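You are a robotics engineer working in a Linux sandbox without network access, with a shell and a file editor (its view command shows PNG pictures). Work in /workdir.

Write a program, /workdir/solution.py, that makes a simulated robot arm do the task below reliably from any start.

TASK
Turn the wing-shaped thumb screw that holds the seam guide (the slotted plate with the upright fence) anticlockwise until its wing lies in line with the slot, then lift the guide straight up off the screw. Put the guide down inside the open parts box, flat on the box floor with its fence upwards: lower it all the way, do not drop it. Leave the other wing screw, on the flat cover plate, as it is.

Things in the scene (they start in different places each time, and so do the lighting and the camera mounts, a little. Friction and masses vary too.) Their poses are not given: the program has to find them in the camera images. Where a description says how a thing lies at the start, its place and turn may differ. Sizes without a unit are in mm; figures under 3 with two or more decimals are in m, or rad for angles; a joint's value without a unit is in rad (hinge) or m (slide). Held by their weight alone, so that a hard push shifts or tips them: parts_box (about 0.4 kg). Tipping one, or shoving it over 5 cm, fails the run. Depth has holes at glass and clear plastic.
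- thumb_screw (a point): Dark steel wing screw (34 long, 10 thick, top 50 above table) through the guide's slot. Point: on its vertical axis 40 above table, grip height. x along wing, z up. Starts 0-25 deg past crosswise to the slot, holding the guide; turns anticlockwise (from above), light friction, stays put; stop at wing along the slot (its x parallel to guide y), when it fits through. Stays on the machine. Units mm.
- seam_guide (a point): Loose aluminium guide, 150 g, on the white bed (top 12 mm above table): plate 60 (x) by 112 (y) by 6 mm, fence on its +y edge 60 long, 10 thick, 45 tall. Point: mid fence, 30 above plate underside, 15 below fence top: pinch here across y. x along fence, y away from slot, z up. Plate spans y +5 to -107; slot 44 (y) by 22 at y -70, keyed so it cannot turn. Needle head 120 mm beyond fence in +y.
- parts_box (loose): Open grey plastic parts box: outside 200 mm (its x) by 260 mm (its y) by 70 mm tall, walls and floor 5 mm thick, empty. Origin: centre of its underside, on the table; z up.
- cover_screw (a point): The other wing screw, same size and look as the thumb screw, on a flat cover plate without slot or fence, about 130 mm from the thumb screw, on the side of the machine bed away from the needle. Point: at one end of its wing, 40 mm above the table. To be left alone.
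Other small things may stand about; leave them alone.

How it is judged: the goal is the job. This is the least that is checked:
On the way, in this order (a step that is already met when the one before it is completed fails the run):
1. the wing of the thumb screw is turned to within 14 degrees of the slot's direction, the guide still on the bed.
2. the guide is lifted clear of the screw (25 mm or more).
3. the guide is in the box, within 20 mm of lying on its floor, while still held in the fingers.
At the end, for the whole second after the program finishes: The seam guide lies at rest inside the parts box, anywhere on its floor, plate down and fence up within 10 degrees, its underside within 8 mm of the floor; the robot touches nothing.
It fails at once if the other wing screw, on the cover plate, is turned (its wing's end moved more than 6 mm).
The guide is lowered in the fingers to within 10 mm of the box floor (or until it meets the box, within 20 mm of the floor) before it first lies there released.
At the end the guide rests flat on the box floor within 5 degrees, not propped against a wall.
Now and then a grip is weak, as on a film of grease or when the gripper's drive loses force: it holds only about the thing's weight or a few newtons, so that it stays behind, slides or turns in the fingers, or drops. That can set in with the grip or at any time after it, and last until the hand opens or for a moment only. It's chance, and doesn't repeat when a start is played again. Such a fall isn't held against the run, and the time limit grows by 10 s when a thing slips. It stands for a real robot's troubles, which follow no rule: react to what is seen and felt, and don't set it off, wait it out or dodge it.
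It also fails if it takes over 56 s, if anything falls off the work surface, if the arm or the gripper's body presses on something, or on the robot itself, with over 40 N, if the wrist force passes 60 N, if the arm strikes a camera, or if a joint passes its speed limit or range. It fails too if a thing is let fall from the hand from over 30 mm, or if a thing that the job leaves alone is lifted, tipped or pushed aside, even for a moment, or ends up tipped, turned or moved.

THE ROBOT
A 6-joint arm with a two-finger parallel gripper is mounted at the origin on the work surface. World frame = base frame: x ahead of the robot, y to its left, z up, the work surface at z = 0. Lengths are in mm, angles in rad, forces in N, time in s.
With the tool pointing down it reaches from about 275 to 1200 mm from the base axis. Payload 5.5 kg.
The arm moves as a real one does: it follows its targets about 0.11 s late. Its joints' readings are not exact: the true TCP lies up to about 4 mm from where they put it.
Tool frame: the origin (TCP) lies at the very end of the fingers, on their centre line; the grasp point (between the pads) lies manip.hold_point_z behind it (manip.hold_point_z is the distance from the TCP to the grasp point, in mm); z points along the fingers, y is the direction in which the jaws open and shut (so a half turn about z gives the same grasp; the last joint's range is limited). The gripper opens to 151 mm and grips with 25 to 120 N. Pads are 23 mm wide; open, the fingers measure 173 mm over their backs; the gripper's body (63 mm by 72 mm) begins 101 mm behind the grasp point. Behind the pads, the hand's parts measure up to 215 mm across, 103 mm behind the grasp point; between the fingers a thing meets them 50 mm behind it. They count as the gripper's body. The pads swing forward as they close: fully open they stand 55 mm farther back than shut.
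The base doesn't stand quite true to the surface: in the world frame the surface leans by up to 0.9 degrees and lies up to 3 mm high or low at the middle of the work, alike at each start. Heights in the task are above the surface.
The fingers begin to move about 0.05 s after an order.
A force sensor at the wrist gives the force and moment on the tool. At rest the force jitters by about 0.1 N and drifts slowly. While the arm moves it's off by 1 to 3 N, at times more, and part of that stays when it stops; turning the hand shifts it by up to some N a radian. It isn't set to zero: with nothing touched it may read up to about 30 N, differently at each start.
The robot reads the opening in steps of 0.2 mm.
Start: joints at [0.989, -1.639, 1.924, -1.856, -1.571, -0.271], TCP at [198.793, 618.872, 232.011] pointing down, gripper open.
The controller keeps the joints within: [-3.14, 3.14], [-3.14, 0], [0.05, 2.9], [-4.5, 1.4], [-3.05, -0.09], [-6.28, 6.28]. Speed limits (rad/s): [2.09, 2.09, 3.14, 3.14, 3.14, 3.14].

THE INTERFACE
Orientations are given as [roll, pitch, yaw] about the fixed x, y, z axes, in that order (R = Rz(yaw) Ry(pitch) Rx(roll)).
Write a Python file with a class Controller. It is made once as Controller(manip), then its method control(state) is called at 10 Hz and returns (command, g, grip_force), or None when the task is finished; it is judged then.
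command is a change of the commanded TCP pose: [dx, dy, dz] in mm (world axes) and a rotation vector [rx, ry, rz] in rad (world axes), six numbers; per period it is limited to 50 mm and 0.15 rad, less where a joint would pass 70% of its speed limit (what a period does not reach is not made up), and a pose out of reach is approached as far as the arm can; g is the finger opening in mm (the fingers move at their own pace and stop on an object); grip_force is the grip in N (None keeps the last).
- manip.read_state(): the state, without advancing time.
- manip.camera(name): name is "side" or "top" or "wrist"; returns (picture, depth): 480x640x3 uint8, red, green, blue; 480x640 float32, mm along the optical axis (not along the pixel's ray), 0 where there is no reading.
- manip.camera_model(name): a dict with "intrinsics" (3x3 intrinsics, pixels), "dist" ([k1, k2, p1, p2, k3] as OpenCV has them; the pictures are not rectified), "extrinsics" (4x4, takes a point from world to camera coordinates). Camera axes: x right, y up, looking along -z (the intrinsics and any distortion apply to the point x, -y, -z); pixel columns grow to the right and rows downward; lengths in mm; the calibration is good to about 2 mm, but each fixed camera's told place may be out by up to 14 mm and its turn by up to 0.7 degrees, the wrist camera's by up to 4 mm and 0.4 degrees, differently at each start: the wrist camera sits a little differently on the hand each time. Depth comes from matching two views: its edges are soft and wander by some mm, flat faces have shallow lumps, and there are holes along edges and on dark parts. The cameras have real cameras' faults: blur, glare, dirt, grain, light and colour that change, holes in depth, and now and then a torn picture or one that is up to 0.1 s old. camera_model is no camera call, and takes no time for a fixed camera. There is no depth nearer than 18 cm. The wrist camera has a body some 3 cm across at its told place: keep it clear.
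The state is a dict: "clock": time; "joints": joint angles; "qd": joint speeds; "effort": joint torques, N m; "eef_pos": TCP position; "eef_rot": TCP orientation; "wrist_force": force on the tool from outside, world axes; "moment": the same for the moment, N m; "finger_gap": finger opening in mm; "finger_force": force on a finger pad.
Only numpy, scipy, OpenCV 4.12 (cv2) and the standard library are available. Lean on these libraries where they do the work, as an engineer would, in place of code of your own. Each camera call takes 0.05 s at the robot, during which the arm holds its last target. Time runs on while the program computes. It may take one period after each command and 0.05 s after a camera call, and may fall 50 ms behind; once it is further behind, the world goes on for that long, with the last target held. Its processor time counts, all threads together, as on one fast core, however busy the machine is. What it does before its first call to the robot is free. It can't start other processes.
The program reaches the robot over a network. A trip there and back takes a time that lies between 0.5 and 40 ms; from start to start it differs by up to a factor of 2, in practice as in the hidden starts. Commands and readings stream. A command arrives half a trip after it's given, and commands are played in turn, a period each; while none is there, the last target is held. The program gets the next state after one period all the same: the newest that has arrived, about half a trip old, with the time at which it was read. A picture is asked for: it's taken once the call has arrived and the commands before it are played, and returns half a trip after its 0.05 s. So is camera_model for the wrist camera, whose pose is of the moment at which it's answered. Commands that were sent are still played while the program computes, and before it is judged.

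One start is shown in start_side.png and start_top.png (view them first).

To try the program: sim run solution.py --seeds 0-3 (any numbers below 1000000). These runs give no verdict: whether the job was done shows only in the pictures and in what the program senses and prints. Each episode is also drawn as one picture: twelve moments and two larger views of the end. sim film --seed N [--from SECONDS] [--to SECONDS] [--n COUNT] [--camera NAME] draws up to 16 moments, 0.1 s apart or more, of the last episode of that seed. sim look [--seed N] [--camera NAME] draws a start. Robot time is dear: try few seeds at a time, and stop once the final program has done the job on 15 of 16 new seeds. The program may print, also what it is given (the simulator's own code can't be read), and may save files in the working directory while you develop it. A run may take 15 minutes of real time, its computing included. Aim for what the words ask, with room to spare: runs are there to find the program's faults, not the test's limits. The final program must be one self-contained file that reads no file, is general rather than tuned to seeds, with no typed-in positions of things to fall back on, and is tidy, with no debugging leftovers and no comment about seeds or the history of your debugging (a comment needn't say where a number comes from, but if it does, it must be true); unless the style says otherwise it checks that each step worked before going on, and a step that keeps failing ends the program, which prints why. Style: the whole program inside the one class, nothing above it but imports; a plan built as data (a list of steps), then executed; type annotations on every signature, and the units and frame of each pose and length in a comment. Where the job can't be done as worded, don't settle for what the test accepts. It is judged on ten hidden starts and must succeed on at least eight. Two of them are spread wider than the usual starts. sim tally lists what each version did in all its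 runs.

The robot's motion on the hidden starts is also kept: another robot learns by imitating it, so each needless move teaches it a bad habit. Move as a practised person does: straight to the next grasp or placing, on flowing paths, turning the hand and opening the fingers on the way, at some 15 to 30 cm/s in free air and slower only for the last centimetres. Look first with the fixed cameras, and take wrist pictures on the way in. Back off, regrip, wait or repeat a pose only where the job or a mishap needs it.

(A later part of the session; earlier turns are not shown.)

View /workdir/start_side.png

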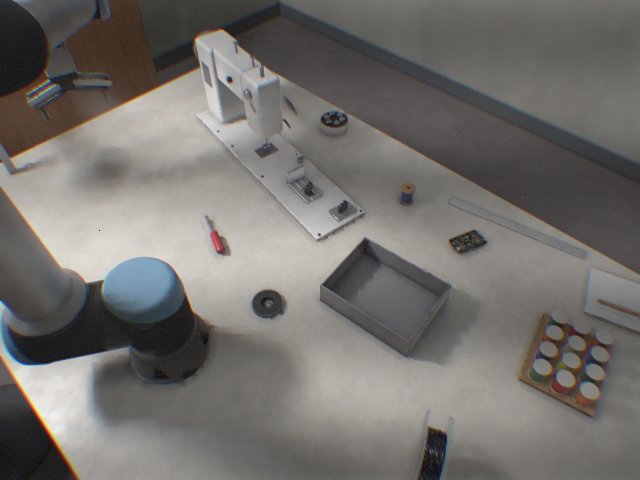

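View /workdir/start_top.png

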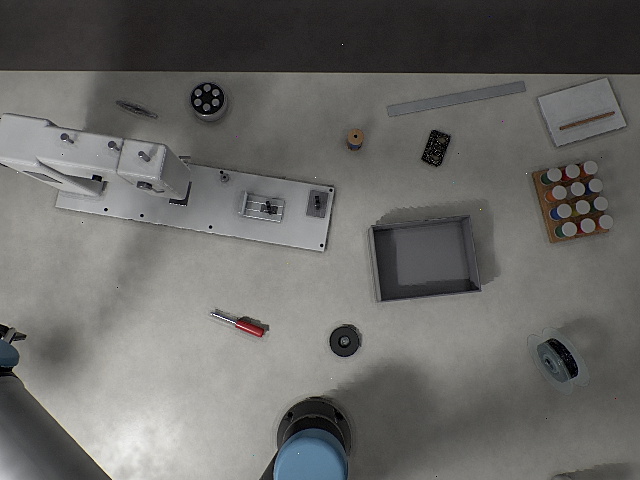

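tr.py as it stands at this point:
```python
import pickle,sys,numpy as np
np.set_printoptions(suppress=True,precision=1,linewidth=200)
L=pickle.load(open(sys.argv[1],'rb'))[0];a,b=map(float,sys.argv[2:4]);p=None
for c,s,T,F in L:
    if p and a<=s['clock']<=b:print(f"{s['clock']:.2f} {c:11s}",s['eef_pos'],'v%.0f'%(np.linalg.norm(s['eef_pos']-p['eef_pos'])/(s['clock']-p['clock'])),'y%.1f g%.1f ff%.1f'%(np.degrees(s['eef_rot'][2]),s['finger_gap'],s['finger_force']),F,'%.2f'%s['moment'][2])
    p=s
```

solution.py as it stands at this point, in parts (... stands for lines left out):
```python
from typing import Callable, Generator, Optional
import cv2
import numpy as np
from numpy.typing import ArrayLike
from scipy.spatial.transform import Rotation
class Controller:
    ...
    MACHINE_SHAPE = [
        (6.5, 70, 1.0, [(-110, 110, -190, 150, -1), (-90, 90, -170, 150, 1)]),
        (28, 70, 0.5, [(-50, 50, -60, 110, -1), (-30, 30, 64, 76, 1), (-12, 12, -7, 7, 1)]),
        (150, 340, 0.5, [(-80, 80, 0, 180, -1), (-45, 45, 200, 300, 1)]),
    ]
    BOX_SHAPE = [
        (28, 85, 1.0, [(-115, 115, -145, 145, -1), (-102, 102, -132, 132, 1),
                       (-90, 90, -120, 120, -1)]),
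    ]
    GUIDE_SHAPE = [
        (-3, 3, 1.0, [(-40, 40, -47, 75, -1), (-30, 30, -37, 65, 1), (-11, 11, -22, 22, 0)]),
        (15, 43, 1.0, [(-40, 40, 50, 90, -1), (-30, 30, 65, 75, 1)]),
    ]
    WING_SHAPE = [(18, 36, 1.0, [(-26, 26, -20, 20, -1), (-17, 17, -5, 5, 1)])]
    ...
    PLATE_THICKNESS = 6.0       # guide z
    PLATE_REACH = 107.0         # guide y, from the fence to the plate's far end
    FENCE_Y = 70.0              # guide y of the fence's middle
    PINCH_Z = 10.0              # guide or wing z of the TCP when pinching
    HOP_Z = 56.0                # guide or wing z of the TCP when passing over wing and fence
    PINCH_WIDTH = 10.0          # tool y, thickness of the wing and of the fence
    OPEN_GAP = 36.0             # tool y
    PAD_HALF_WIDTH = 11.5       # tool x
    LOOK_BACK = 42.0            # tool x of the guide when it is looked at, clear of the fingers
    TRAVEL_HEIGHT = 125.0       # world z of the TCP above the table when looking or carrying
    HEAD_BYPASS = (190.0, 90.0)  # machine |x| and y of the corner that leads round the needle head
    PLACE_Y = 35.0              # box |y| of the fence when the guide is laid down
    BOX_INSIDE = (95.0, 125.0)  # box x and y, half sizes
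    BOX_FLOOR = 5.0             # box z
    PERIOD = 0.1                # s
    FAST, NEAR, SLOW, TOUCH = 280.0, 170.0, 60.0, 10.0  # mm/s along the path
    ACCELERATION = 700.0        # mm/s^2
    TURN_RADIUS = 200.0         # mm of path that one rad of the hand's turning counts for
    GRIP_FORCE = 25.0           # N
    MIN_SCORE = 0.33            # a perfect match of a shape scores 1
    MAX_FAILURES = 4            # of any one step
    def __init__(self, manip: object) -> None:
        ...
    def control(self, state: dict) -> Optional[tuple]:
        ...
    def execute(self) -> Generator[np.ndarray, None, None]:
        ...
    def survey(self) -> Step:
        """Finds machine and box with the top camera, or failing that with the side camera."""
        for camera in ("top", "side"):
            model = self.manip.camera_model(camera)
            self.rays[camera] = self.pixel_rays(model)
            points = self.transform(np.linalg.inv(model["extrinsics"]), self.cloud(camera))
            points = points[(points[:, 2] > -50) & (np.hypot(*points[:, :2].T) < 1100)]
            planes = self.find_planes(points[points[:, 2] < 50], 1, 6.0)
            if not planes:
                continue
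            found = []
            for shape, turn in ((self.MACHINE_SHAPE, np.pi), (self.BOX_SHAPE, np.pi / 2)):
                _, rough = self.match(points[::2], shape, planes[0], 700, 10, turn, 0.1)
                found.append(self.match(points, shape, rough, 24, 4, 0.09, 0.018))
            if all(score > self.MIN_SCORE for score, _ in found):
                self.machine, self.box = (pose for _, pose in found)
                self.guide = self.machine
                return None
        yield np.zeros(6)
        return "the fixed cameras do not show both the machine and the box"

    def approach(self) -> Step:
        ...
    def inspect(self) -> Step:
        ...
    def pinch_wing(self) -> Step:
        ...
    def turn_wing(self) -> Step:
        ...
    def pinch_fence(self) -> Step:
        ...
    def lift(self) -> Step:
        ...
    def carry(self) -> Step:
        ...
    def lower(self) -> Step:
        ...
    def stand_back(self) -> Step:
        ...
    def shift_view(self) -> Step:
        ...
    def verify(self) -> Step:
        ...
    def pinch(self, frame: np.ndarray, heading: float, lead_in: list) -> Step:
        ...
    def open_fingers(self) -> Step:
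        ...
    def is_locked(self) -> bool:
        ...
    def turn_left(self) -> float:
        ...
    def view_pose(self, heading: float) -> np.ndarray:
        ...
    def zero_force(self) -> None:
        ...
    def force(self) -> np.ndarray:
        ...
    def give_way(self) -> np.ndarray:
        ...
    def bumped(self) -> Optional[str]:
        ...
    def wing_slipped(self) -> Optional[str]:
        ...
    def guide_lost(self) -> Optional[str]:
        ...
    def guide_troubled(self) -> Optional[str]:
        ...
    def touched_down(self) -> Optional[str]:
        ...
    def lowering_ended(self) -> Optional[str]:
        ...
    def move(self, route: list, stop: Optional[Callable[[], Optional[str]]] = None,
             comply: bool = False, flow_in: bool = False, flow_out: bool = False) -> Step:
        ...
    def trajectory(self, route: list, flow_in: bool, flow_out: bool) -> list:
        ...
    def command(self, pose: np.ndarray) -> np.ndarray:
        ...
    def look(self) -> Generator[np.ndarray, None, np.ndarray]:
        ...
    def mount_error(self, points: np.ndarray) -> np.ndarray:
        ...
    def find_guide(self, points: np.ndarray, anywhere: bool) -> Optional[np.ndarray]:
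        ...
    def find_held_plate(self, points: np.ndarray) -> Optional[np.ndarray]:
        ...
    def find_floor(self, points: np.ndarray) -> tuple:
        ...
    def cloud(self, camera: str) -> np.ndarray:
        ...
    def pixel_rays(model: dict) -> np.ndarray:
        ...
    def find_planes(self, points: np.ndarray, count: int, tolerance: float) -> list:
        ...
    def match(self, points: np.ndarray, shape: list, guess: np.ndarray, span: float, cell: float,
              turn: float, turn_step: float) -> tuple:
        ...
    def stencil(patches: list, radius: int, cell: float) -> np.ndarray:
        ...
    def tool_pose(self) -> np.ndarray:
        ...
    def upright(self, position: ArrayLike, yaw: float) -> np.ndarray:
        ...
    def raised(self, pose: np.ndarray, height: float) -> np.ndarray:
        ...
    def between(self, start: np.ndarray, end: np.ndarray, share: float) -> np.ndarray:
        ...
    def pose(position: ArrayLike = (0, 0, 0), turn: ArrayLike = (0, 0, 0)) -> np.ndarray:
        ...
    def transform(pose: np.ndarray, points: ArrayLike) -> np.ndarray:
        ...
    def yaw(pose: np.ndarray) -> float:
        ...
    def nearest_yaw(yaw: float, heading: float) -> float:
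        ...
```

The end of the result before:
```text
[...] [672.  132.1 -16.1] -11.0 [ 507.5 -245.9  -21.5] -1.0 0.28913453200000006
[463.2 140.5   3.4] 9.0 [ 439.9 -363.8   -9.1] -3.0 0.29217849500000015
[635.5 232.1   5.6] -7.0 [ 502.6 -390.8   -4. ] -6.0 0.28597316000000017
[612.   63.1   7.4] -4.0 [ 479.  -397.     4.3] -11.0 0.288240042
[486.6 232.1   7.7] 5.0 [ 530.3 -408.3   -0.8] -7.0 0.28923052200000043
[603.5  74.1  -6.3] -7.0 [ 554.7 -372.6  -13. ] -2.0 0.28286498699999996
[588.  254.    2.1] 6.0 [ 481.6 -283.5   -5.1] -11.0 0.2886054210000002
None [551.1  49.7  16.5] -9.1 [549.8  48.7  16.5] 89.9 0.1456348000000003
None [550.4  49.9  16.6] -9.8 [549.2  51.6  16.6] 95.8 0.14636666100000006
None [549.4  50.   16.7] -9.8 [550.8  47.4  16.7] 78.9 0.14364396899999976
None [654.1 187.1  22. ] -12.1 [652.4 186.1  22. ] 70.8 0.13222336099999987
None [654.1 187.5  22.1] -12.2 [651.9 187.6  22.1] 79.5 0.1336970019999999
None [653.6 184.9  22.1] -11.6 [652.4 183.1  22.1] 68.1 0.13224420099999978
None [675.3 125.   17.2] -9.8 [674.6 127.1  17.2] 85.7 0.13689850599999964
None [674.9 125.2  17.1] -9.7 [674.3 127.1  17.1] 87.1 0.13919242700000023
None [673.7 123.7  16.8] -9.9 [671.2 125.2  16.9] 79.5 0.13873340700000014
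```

```bash
cd /workdir; python3 - <<'E'
s=open('solution.py').read()
s=s.replace("""                self.machine, self.box = (pose for _, pose in found)
""","""                # The world's z = 0 is nearer to the table than a fixed camera's view of it.
                self.machine, self.box = (self.pose([*pose[:2, 3], 0], [0, 0, self.yaw(pose)])
                                          for _, pose in found)
""")
open('solution.py','w').write(s)
E
cat solution.py dbg_tail.py > dbg.py; sim run dbg.py --seeds 0,4
```

```text
seed 0: ran (17.5 s, 0.45 s of it while the program computed)
  peaks (forces smoothed over 0.04 s; joint_speed as a share of its limit): {'wrist_N': 18.03, 'joint_speed': 0.44}
  printed:
      0.0 survey: gap 150.8 Fend [ 2.3  4.3 -7.2] Fmax [0 0 0] p [198.8 618.8 232. ] | 0.82 [665.  191.9   6.6] yaw -12.7 tilt 0.9 | 0.67 [ 617.2 -316.1   -1.5] yaw 8.3 tilt 0.9
      3.3 approach: gap 36.1 Fend [ 3.6 -4.4 -0.4] Fmax [4.  4.5 1.6] p [619.2 205.8 126.1]
      3.5 inspect: gap 36.1 Fend [ 2.4 -3.3 -0. ] Fmax [3.6 4.4 0.5] p [623.9 201.2 125. ] mount [-0.2  0.5] | 0.70 [653.6 188.1  21.9] yaw -11.0 tilt 1.0 | 0.87 [652.  186.3  21.9] yaw 6.2 tilt 1.0
      5.4 pinch wing: gap 8.6 Fend [-5.5 -9.1 10.1] Fmax [ 5.8  9.4 10.5] p [652.2 185.3  32.2]
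      7.1 turn wing: gap 26.8 Fend [-3.2  2.5  0.2] Fmax [ 5.5  9.1 10.1] p [651.7 185.1  31.9]
      9.9 pinch fence: gap 8.6 Fend [-0.4  0.3  2.6] Fmax [4.2 4.  1.7] p [667.1 256.7  33.4]
     10.8 lift: gap 8.6 Fend [-0.8  0.1 -1.1] Fmax [0.5 1.  2.6] p [666.8 256.6  76.8]
     13.0 carry: gap 8.6 Fend [ 0.2 -0.  -0.4] Fmax [1.5 3.3 2.8] p [ 618.1 -223.9  124.9]
     14.4 lower: gap 8.6 Fend [-2.9  3.5 12.5] Fmax [1.2 2.6 1.9] p [ 612.3 -281.6   18.6] plate [ 4.3 57.1 10.9 -0.3 -0.3] floor [1. 3.]
     15.8 let go: gap 36.1 Fend [-0.7  0.9  1. ] Fmax [ 2.9  3.5 12.5] p [ 583.6 -350.8  122.4]
     16.0 verify: gap 36.1 Fend [-0.4  1.3  0.7] Fmax [0.7 1.3 1. ] p [ 581.  -356.8  125. ] mount [-0.3  0.2] | 0.70 [ 623.1 -350.8    7.1] yaw 7.9 tilt 1.2
    Done: the guide lies flat in the box.
    data/r_249735706.pkl in box [  0.8 -35.2   7.1]
seed 4: ran (17.3 s, 0.43 s of it while the program computed)
  peaks (forces smoothed over 0.04 s; joint_speed as a share of its limit): {'wrist_N': 23.71, 'joint_speed': 0.44}
  printed:
      0.0 survey: gap 150.8 Fend [-5.2 -0.5 -1.5] Fmax [0 0 0] p [198.8 618.9 232. ] | 0.81 [672.4 133.5 -16.2] yaw -10.9 tilt 0.9 | 0.60 [ 510.7 -247.2  -21.5] yaw -2.7 tilt 0.9
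      3.4 approach: gap 36.1 Fend [1.9 1.4 0.3] Fmax [2.  3.8 1.7] p [625.4 146.6 126.3]
      3.6 inspect: gap 36.1 Fend [0.6 2.2 0. ] Fmax [1.9 1.4 0.4] p [631.  141.6 125. ] mount [ 2.3 -0.2] | 0.83 [674.1 125.4  17. ] yaw -9.4 tilt 0.9 | 0.89 [674.  127.4  17. ] yaw -4.7 tilt 0.9
      5.4 pinch wing: gap 8.8 Fend [-6.3 -7.3  9.9] Fmax [ 6.6  7.6 11. ] p [674.  126.6  27.3]
      7.2 turn wing: gap 25.6 Fend [ 0.6 -2.2  0.4] Fmax [ 6.9 11.   9.9] p [673.8 126.   27. ]
     10.0 pinch fence: gap 8.8 Fend [-0.3  0.3  2.4] Fmax [1.6 2.8 1.8] p [685.7 194.3  28.1]
     10.9 lift: gap 8.8 Fend [-0.1  0.6 -1.6] Fmax [0.4 0.5 3. ] p [685.5 194.3  70.7]
     12.7 carry: gap 8.8 Fend [-0.5 -0.7 -1.2] Fmax [1.  2.7 2.1] p [ 536.2 -156.7  124.9]
     14.2 lower: gap 8.8 Fend [-2.9  3.6 17.3] Fmax [1.5 2.4 1.7] p [ 512.6 -212.4   15. ] plate [ 7.8 65.1 10.4  0.2  0.1] floor [-1.7  3. ]
     15.6 let go: gap 36.1 Fend [-0.2 -0.3  2.1] Fmax [ 2.9  3.6 17.3] p [ 471.7 -274.3  121.8]
     15.8 verify: gap 36.1 Fend [-0.4  0.8  1.4] Fmax [0.3 0.3 2.1] p [ 467.6 -280.3  125. ] mount [ 2.2 -0.4] | 0.83 [ 509.8 -282.2    3.5] yaw -2.5 tilt 1.8
    Done: the guide lies flat in the box.
    data/r_723973116.pkl in box [  0.8 -35.    3.5]
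seed 0 drawn, picture: /workdir/pics/film_15_0.png
seed 4 drawn, picture: /workdir/pics/film_15_4.png
2 run
```

View /workdir/pics/film_15_0.png

```bash
cd /workdir; python3 tr.py data/r_249735706.pkl 2.8 17
```

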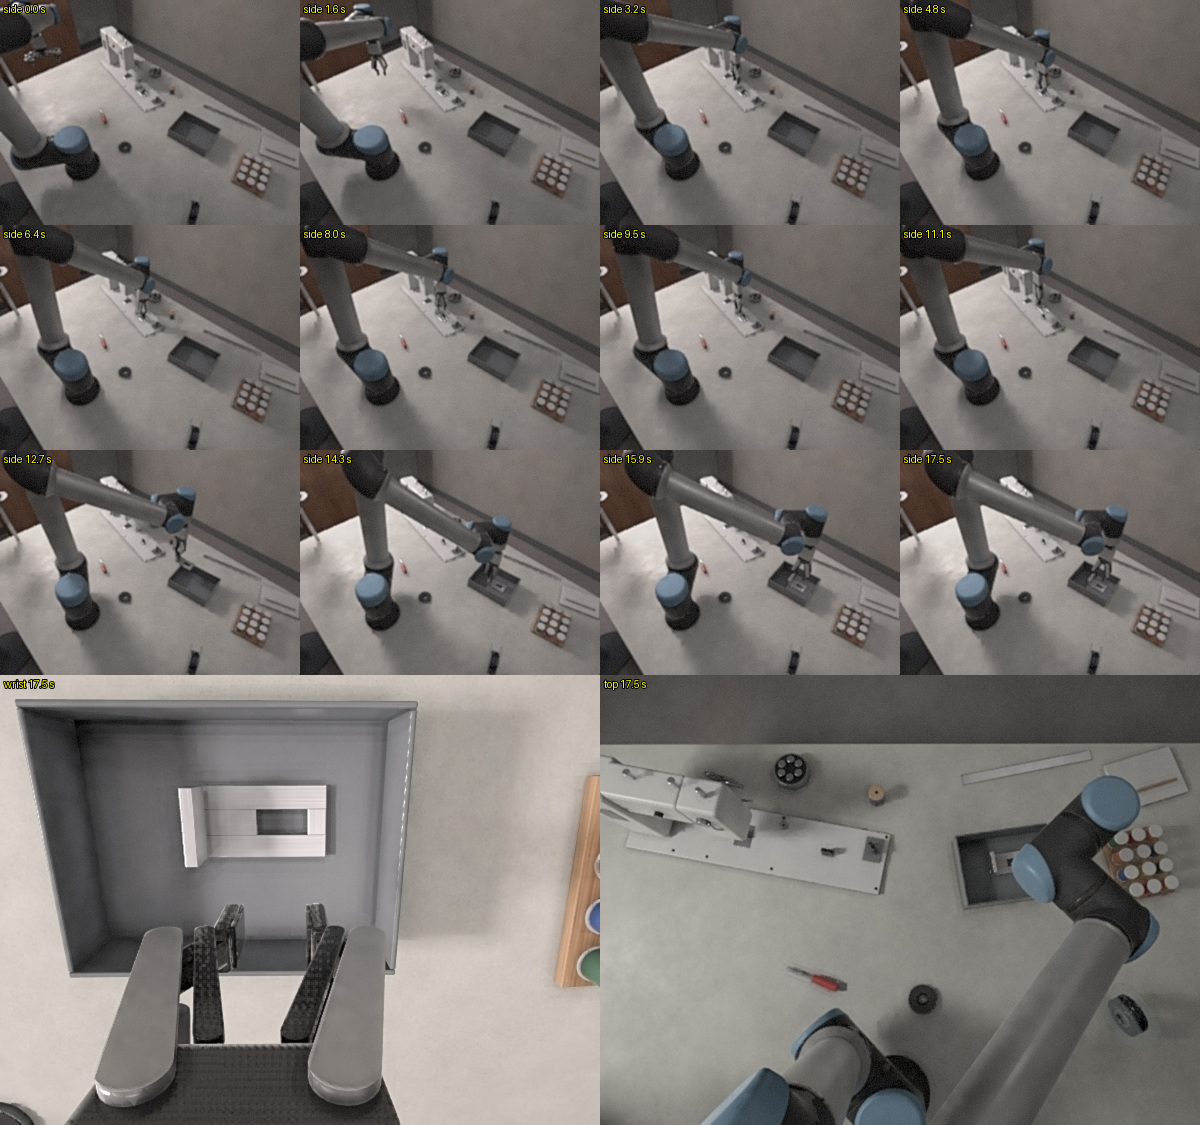

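```text
2.88 approach    [566.5 257.1 137.8] v247 y-2.6 g36.1 ff0.0 [ 2.6 -3.8  0.1] -0.04
2.98 approach    [583.8 240.3 133.9] v245 y-5.7 g36.1 ff0.0 [ 2.9 -4.3  0.2] -0.04
3.08 approach    [599.3 225.2 130.4] v219 y-8.4 g36.1 ff0.0 [ 4.  -2.9  0.3] -0.05
3.18 approach    [611.3 213.5 127.8] v169 y-10.5 g36.1 ff0.0 [ 3.2 -4.5 -0.7] -0.04
3.28 inspect     [619.2 205.8 126.1] v112 y-11.8 g36.1 ff0.0 [ 3.6 -4.4 -0.4] -0.04
3.38 inspect     [622.9 202.2 125.2] v53 y-12.5 g36.1 ff0.0 [ 3.  -4.  -0.5] -0.04
3.48 pinch wing  [623.9 201.2 125. ] v14 y-12.6 g36.1 ff0.0 [0. 0. 0.] -0.03
3.77 pinch wing  [624.1 201.1 124.9] v1 y-12.6 g36.1 ff0.0 [-0.3  0.1  0.3] -0.04
3.87 pinch wing  [625.  200.7 123.7] v16 y-12.1 g36.1 ff0.0 [-0.1  0.2  0.4] -0.04
3.97 pinch wing  [627.4 199.4 119.8] v48 y-10.5 g36.1 ff0.0 [-0.5  0.3  0.4] -0.04
4.07 pinch wing  [631.7 197.  112.6] v87 y-7.6 g36.1 ff0.0 [-0.3  0.1  1.9] -0.04
4.17 pinch wing  [637.8 193.5 102.3] v125 y-3.4 g36.1 ff0.0 [-0.3 -0.7  0.4] -0.04
4.27 pinch wing  [644.7 189.6  90.3] v143 y1.1 g36.1 ff0.0 [ 0.8 -0.4  0.5] -0.04
4.37 pinch wing  [649.6 186.8  78. ] v136 y4.4 g36.1 ff0.0 [ 0.2  0.5 -0.7] -0.04
4.47 pinch wing  [651.5 185.8  67.1] v111 y5.8 g36.1 ff0.0 [ 0.4  1.2 -1.4] -0.05
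4.57 pinch wing  [651.8 185.6  59.5] v76 y6.2 g36.1 ff0.0 [ 0.5  1.  -0.6] -0.04
4.67 pinch wing  [652.  185.8  53.7] v58 y6.2 g36.1 ff0.0 [ 0.1  0.3 -0.4] -0.04
4.77 pinch wing  [652.1 185.9  48. ] v57 y6.2 g36.1 ff0.0 [-0.4  0.3  0.1] -0.05
4.87 pinch wing  [652.1 186.   42.4] v56 y6.2 g36.1 ff0.0 [0.2 0.5 0.2] -0.04
4.97 pinch wing  [652.1 186.   37. ] v54 y6.2 g36.1 ff0.0 [0. 0. 0.] -0.04
5.07 pinch wing  [651.9 186.1  33.2] v38 y6.2 g33.5 ff0.0 [-0.  -0.3 -0.9] -0.04
5.17 pinch wing  [651.9 186.2  32. ] v12 y6.2 g17.7 ff0.0 [-0.5 -0.6 -0.1] -0.05
5.27 pinch wing  [652.1 185.4  32.2] v9 y6.2 g8.6 ff24.6 [-5.8 -9.4 10.5] 0.04
5.37 turn wing   [652.2 185.3  32.2] v0 y6.2 g8.6 ff24.6 [-5.5 -9.1 10.1] 0.04
5.47 turn wing   [652.1 185.3  32.2] v0 y6.3 g8.6 ff24.5 [-5.2 -8.6  9.2] -0.05
5.57 turn wing   [652.1 185.2  32.2] v1 y7.2 g8.6 ff24.4 [-4.6 -8.7  8.7] -0.08
5.67 turn wing   [652.1 185.2  32.2] v1 y9.2 g8.6 ff24.4 [-3.4 -8.   8.4] -0.10
5.77 turn wing   [652.1 185.1  32.2] v1 y13.0 g8.6 ff24.4 [-3.2 -8.   7.4] -0.11
5.87 turn wing   [652.1 185.   32.2] v1 y18.4 g8.6 ff24.4 [-3.  -8.1  7.3] -0.11
5.97 turn wing   [652.1 185.   32.3] v1 y25.3 g8.6 ff24.4 [-2.2 -7.6  7.8] -0.12
6.07 turn wing   [652.1 184.9  32.3] v1 y32.7 g8.6 ff24.4 [-2.6 -6.8  6.6] -0.13
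6.17 turn wing   [652.1 184.8  32.3] v1 y40.1 g8.6 ff24.5 [-2.8 -7.6  6.1] -0.13
6.27 turn wing   [652.1 184.6  32.3] v1 y47.6 g8.6 ff24.5 [-2.6 -7.9  4.7] -0.14
6.37 turn wing   [652.2 184.6  32.3] v1 y55.1 g8.4 ff24.5 [-1.5 -7.6  3.6] -0.15
6.47 turn wing   [652.2 184.6  32.2] v1 y62.4 g8.4 ff24.6 [-1.2 -7.3  2.8] -0.15
6.57 turn wing   [652.3 184.5  32.3] v1 y68.9 g8.4 ff24.6 [-0.6 -7.5  1.4] -0.15
6.67 turn wing   [652.3 184.4  32.3] v1 y73.7 g8.4 ff24.6 [ 1.1 -6.6  1. ] -0.15
6.77 turn wing   [652.4 184.4  32.3] v0 y76.7 g8.4 ff24.6 [ 0.7 -6.4  0.5] -0.14
6.87 turn wing   [652.4 184.4  32.3] v0 y78.4 g8.4 ff24.7 [ 0.8 -5.7  0.7] -0.14
6.97 turn wing   [652.3 184.4  32.2] v1 y78.9 g11.0 ff0.5 [-2.5  0.1 -1.2] -0.06
7.07 pinch fence [651.7 185.1  31.9] v10 y79.0 g26.8 ff0.0 [0. 0. 0.] -0.05
7.17 pinch fence [651.6 185.2  32.1] v2 y79.0 g35.9 ff0.0 [ 0.1  0.2 -0.3] -0.04
7.27 pinch fence [651.5 185.2  34.6] v25 y79.0 g36.1 ff0.0 [-0.2  0.4 -1.6] -0.05
7.37 pinch fence [651.4 185.2  42.2] v76 y79.0 g36.1 ff0.0 [ 0.4  0.2 -1.4] -0.04
7.47 pinch fence [651.5 185.3  55.4] v132 y78.9 g36.1 ff0.0 [-0.2  0.4 -0.2] -0.05
7.57 pinch fence [652.1 186.3  69.2] v139 y77.5 g36.1 ff0.0 [ 0.5 -0.1  1. ] -0.04
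7.67 pinch fence [652.9 188.9  77.1] v83 y74.2 g36.1 ff0.0 [-0.2 -0.1  0.4] -0.05
7.77 pinch fence [653.6 192.8  79.1] v44 y69.3 g36.1 ff0.0 [ 0.3 -0.1  0.3] -0.05
7.87 pinch fence [654.6 197.8  79.3] v51 y62.9 g36.1 ff0.0 [ 1.2 -0.3  0.5] -0.05
7.97 pinch fence [655.7 203.5  79.2] v58 y55.6 g36.1 ff0.0 [ 1.3 -0.4  0.1] -0.05
8.07 pinch fence [657.  209.4  79.2] v60 y48.1 g36.1 ff0.0 [ 1.2  0.1 -0. ] -0.05
8.17 pinch fence [658.2 215.3  79.2] v60 y40.6 g36.1 ff0.0 [ 1.1 -1.   0.3] -0.06
8.27 pinch fence [659.5 221.3  79.2] v61 y33.0 g36.1 ff0.0 [ 2.7 -1.1 -0.2] -0.06
8.37 pinch fence [660.8 227.1  79.2] v60 y25.5 g36.1 ff0.0 [ 2.2 -2.7 -0.3] -0.05
8.47 pinch fence [662.1 233.   79.2] v60 y18.0 g36.1 ff0.0 [ 2.1 -2.3 -0.1] -0.05
8.57 pinch fence [663.3 239.   79.2] v61 y10.4 g36.1 ff0.0 [ 3.6 -2.7 -0.8] -0.05
8.67 pinch fence [664.6 244.8  79.2] v59 y3.1 g36.1 ff0.0 [ 3.2 -3.3 -0.9] -0.04
8.77 pinch fence [665.7 249.8  79.1] v51 y-3.3 g36.1 ff0.0 [ 4.2 -2.9  0.2] -0.06
8.87 pinch fence [666.7 253.5  76.7] v45 y-7.9 g36.1 ff0.0 [ 2.8 -2.9  0.6] -0.05
8.97 pinch fence [667.  255.4  69.4] v76 y-10.2 g36.1 ff0.0 [ 2.8 -4.   0.5] -0.04
9.07 pinch fence [666.9 256.1  61.9] v76 y-10.8 g36.1 ff0.0 [ 2.7 -3.9 -0.2] -0.04
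9.17 pinch fence [666.9 256.2  55.7] v62 y-11.0 g36.1 ff0.0 [ 3.4 -3.5 -0.1] -0.04
9.27 pinch fence [666.9 256.3  49.9] v58 y-11.0 g36.1 ff0.0 [ 3.7 -3.4  0.2] -0.04
9.37 pinch fence [667.  256.5  44.1] v58 y-11.0 g36.1 ff0.0 [ 3.4 -3.4 -0.2] -0.05
9.47 pinch fence [666.9 256.5  38.5] v57 y-11.0 g36.1 ff0.0 [0. 0. 0.] -0.04
9.57 pinch fence [666.8 256.5  34.5] v40 y-11.0 g33.5 ff0.0 [-0.1  0.3 -0.2] -0.03
9.67 pinch fence [666.7 256.6  33.3] v12 y-11.0 g17.7 ff0.0 [-0.5  0.1  0.3] -0.04
9.77 pinch fence [667.1 256.6  33.5] v4 y-11.0 g8.6 ff26.6 [-0.6  0.4  1.7] -0.03
9.87 lift        [667.1 256.7  33.4] v1 y-11.0 g8.6 ff26.7 [-0.4  0.3  2.6] -0.03
9.97 lift        [667.1 256.7  33.5] v1 y-11.0 g8.6 ff26.2 [-0.4  0.3 -1.1] -0.03
10.07 lift        [666.7 256.6  34.5] v11 y-11.0 g8.6 ff26.1 [-0.2  0.5 -1.7] -0.04
10.17 lift        [666.7 256.6  36.9] v24 y-11.0 g8.6 ff26.1 [-0.4  0.9 -1.5] -0.04
10.27 lift        [666.8 256.6  39.6] v26 y-11.0 g8.6 ff26.1 [-0.4  0.4 -1.8] -0.03
10.37 lift        [666.7 256.6  42.4] v28 y-11.0 g8.6 ff26.1 [-0.3  0.2 -2.1] -0.04
10.47 lift        [666.6 256.6  47.1] v48 y-11.0 g8.6 ff26.1 [ 0.3  1.  -2.5] -0.04
10.57 lift        [666.6 256.6  55.7] v85 y-11.0 g8.6 ff26.1 [-0.2 -0.  -1.8] -0.04
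10.67 lift        [666.7 256.6  66. ] v104 y-11.0 g8.6 ff26.1 [ 0.5  0.1 -0.7] -0.04
10.77 carry       [666.8 256.6  76.8] v108 y-11.0 g8.6 ff26.1 [-0.8  0.1 -1.1] -0.04
10.87 carry       [666.8 256.4  87.7] v109 y-11.0 g8.6 ff26.1 [-0.7  0.2 -2.3] -0.05
10.97 carry       [666.5 254.7 100.8] v132 y-10.9 g8.6 ff26.1 [ 0.3  2.3 -1.6] -0.04
11.07 carry       [666.  247.2 113.7] v149 y-10.6 g8.6 ff26.1 [ 0.4  2.1 -0.6] -0.04
11.17 carry       [664.9 234.1 121.7] v154 y-10.1 g8.6 ff26.1 [-1.2  1.7 -0.5] -0.04
11.27 carry       [663.1 217.9 124.4] v165 y-9.5 g8.6 ff26.1 [-0.5  1.6 -0.5] -0.04
11.37 carry       [661.  198.  124.9] v200 y-8.7 g8.6 ff26.1 [-0.5  1.4 -1.4] -0.04
11.47 carry       [658.6 173.6 124.9] v245 y-7.8 g8.6 ff26.1 [-0.4  0.8 -2.8] -0.04
11.57 carry       [655.9 147.2 124.9] v265 y-6.8 g8.6 ff26.1 [-0.7  1.1 -1.5] -0.04
11.67 carry       [653.3 120.4 125. ] v270 y-5.8 g8.6 ff26.1 [-0.2  0.  -0.7] -0.04
11.77 carry       [650.5  93.5 124.9] v270 y-4.7 g8.6 ff26.1 [-0.4  0.2 -1.3] -0.04
11.87 carry       [647.7  66.6 124.9] v270 y-3.7 g8.6 ff26.1 [-1.5  0.6 -1.3] -0.04
11.97 carry       [645.   39.8 124.9] v270 y-2.7 g8.6 ff26.1 [-0.   0.7 -2. ] -0.04
12.07 carry       [642.3  12.9 124.9] v270 y-1.7 g8.6 ff26.1 [ 0.2  0.9 -1.7] -0.04
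12.17 carry       [639.6 -13.9 124.9] v270 y-0.6 g8.6 ff26.1 [-0.3  0.9 -2.4] -0.04
12.27 carry       [636.8 -40.8 124.9] v270 y0.4 g8.6 ff26.1 [-0.5  1.7 -1.7] -0.04
12.37 carry       [634.1 -67.7 124.9] v270 y1.4 g8.6 ff26.1 [-0.1  1.9 -2.3] -0.05
12.47 carry       [631.3 -94.5 124.9] v270 y2.5 g8.6 ff26.1 [-1.   2.8 -0.9] -0.04
12.57 carry       [ 628.6 -121.4  124.9] v270 y3.5 g8.6 ff26.1 [-0.3  3.3 -1.4] -0.05
12.67 carry       [ 625.8 -148.2  124.9] v270 y4.5 g8.6 ff26.1 [-1.3  1.  -1.7] -0.04
12.77 carry       [ 623.2 -175.1  124.9] v270 y5.6 g8.6 ff26.1 [-1.   1.3 -1.2] -0.05
12.87 carry       [ 620.5 -201.3  124.9] v263 y6.6 g8.6 ff26.1 [-0.8  0.5 -1.5] -0.04
12.97 lower       [ 618.1 -223.9  124.9] v227 y7.4 g8.6 ff26.1 [0. 0. 0.] -0.04
13.14 lower       [ 615.7 -246.1  124.8] v127 y8.2 g8.6 ff26.1 [-0.1  2.6 -0.6] -0.04
13.24 lower       [ 614.7 -256.9  123.4] v109 y8.3 g8.6 ff26.1 [-0.6  2.2  0. ] -0.03
13.34 lower       [ 613.7 -269.8  116.9] v145 y8.3 g8.6 ff26.1 [-0.1  0.3  0.8] -0.04
13.44 lower       [ 612.8 -278.2  104.2] v152 y8.3 g8.6 ff26.1 [-1.2  1.   0.2] -0.04
13.54 lower       [ 612.3 -280.9   88.4] v160 y8.3 g8.6 ff26.1 [-0.7  1.9 -1. ] -0.04
13.64 lower       [ 612.2 -281.4   72.1] v164 y8.3 g8.6 ff26.1 [-1.1  1.6 -1.5] -0.05
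13.74 lower       [ 612.1 -281.4   56.2] v159 y8.3 g8.6 ff26.1 [-1.   1.7 -1.5] -0.04
13.84 lower       [ 611.9 -281.3   43.7] v125 y8.3 g8.6 ff26.1 [-1.   1.3 -1.9] -0.04
13.94 lower       [ 611.9 -281.2   35.7] v80 y8.3 g8.6 ff26.1 [-1.2  1.6 -1.3] -0.04
14.04 lower       [ 612.  -281.3   29.6] v61 y8.3 g8.6 ff26.1 [-0.6  2.  -0.9] -0.04
14.14 lower       [ 612.  -281.3   24.1] v55 y8.3 g8.6 ff26.1 [-0.4  1.9 -1.9] -0.04
14.24 lower       [ 611.9 -281.3   20.7] v34 y8.3 g8.6 ff26.1 [-0.6  1.6 -1.2] -0.04
14.34 lower       [ 611.9 -281.3   19.1] v15 y8.3 g8.6 ff26.1 [-0.6  1.5 -0.9] -0.04
14.44 let go      [ 612.3 -281.6   18.6] v8 y8.3 g8.6 ff28.2 [-2.9  3.5 12.5] -0.04
14.54 let go      [ 612.8 -281.9   18.3] v7 y8.3 g11.2 ff0.0 [-0.1  1.6  0.8] -0.04
14.64 let go      [ 612.2 -281.5   17.2] v14 y8.3 g27.0 ff0.0 [-0.6  1.3  0.3] -0.04
14.74 let go      [ 612.1 -281.4   17.2] v1 y8.3 g35.9 ff0.0 [-0.5  1.4 -0.3] -0.04
14.84 let go      [ 612.  -281.3   19.7] v25 y8.3 g36.1 ff0.0 [-0.8  1.6 -1.1] -0.04
14.94 let go      [ 611.9 -281.3   27.4] v77 y8.3 g36.1 ff0.0 [-1.   1.1 -0.9] -0.04
15.04 let go      [ 612.  -281.3   40.8] v134 y8.3 g36.1 ff0.0 [-1.3  1.4 -0. ] -0.04
15.14 let go      [ 612.1 -281.7   56.8] v160 y8.3 g36.1 ff0.0 [-1.3  2.4  0.3] -0.04
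15.24 let go      [ 611.4 -283.6   73. ] v163 y8.3 g36.1 ff0.0 [0.5 3.3 0.4] -0.04
15.34 let go      [ 609.  -289.8   87.5] v160 y8.3 g36.1 ff0.0 [-0.6  2.5  0.7] -0.05
15.44 let go      [ 604.6 -300.5   98.4] v159 y8.3 g36.1 ff0.0 [0.1 2.1 1.8] -0.04
15.54 let go      [ 599.1 -313.7  105.9] v162 y8.3 g36.1 ff0.0 [-0.7  1.3  0.8] -0.05
15.64 let go      [ 593.2 -327.6  112.2] v163 y8.3 g36.1 ff0.0 [0.5 0.9 0.5] -0.04
15.74 let go      [ 587.7 -340.9  118.1] v155 y8.3 g36.1 ff0.0 [0.2 0.8 1.4] -0.05
15.84 verify      [ 583.6 -350.8  122.4] v115 y8.3 g36.1 ff0.0 [-0.7  0.9  1. ] -0.04
15.94 verify      [ 581.6 -355.6  124.5] v56 y8.3 g36.1 ff0.0 [-0.6  1.3  0.8] -0.04
16.04 rec         [ 581.  -356.8  125. ] v15 y8.3 g36.1 ff0.0 [-0.4  1.3  0.7] -0.04
```

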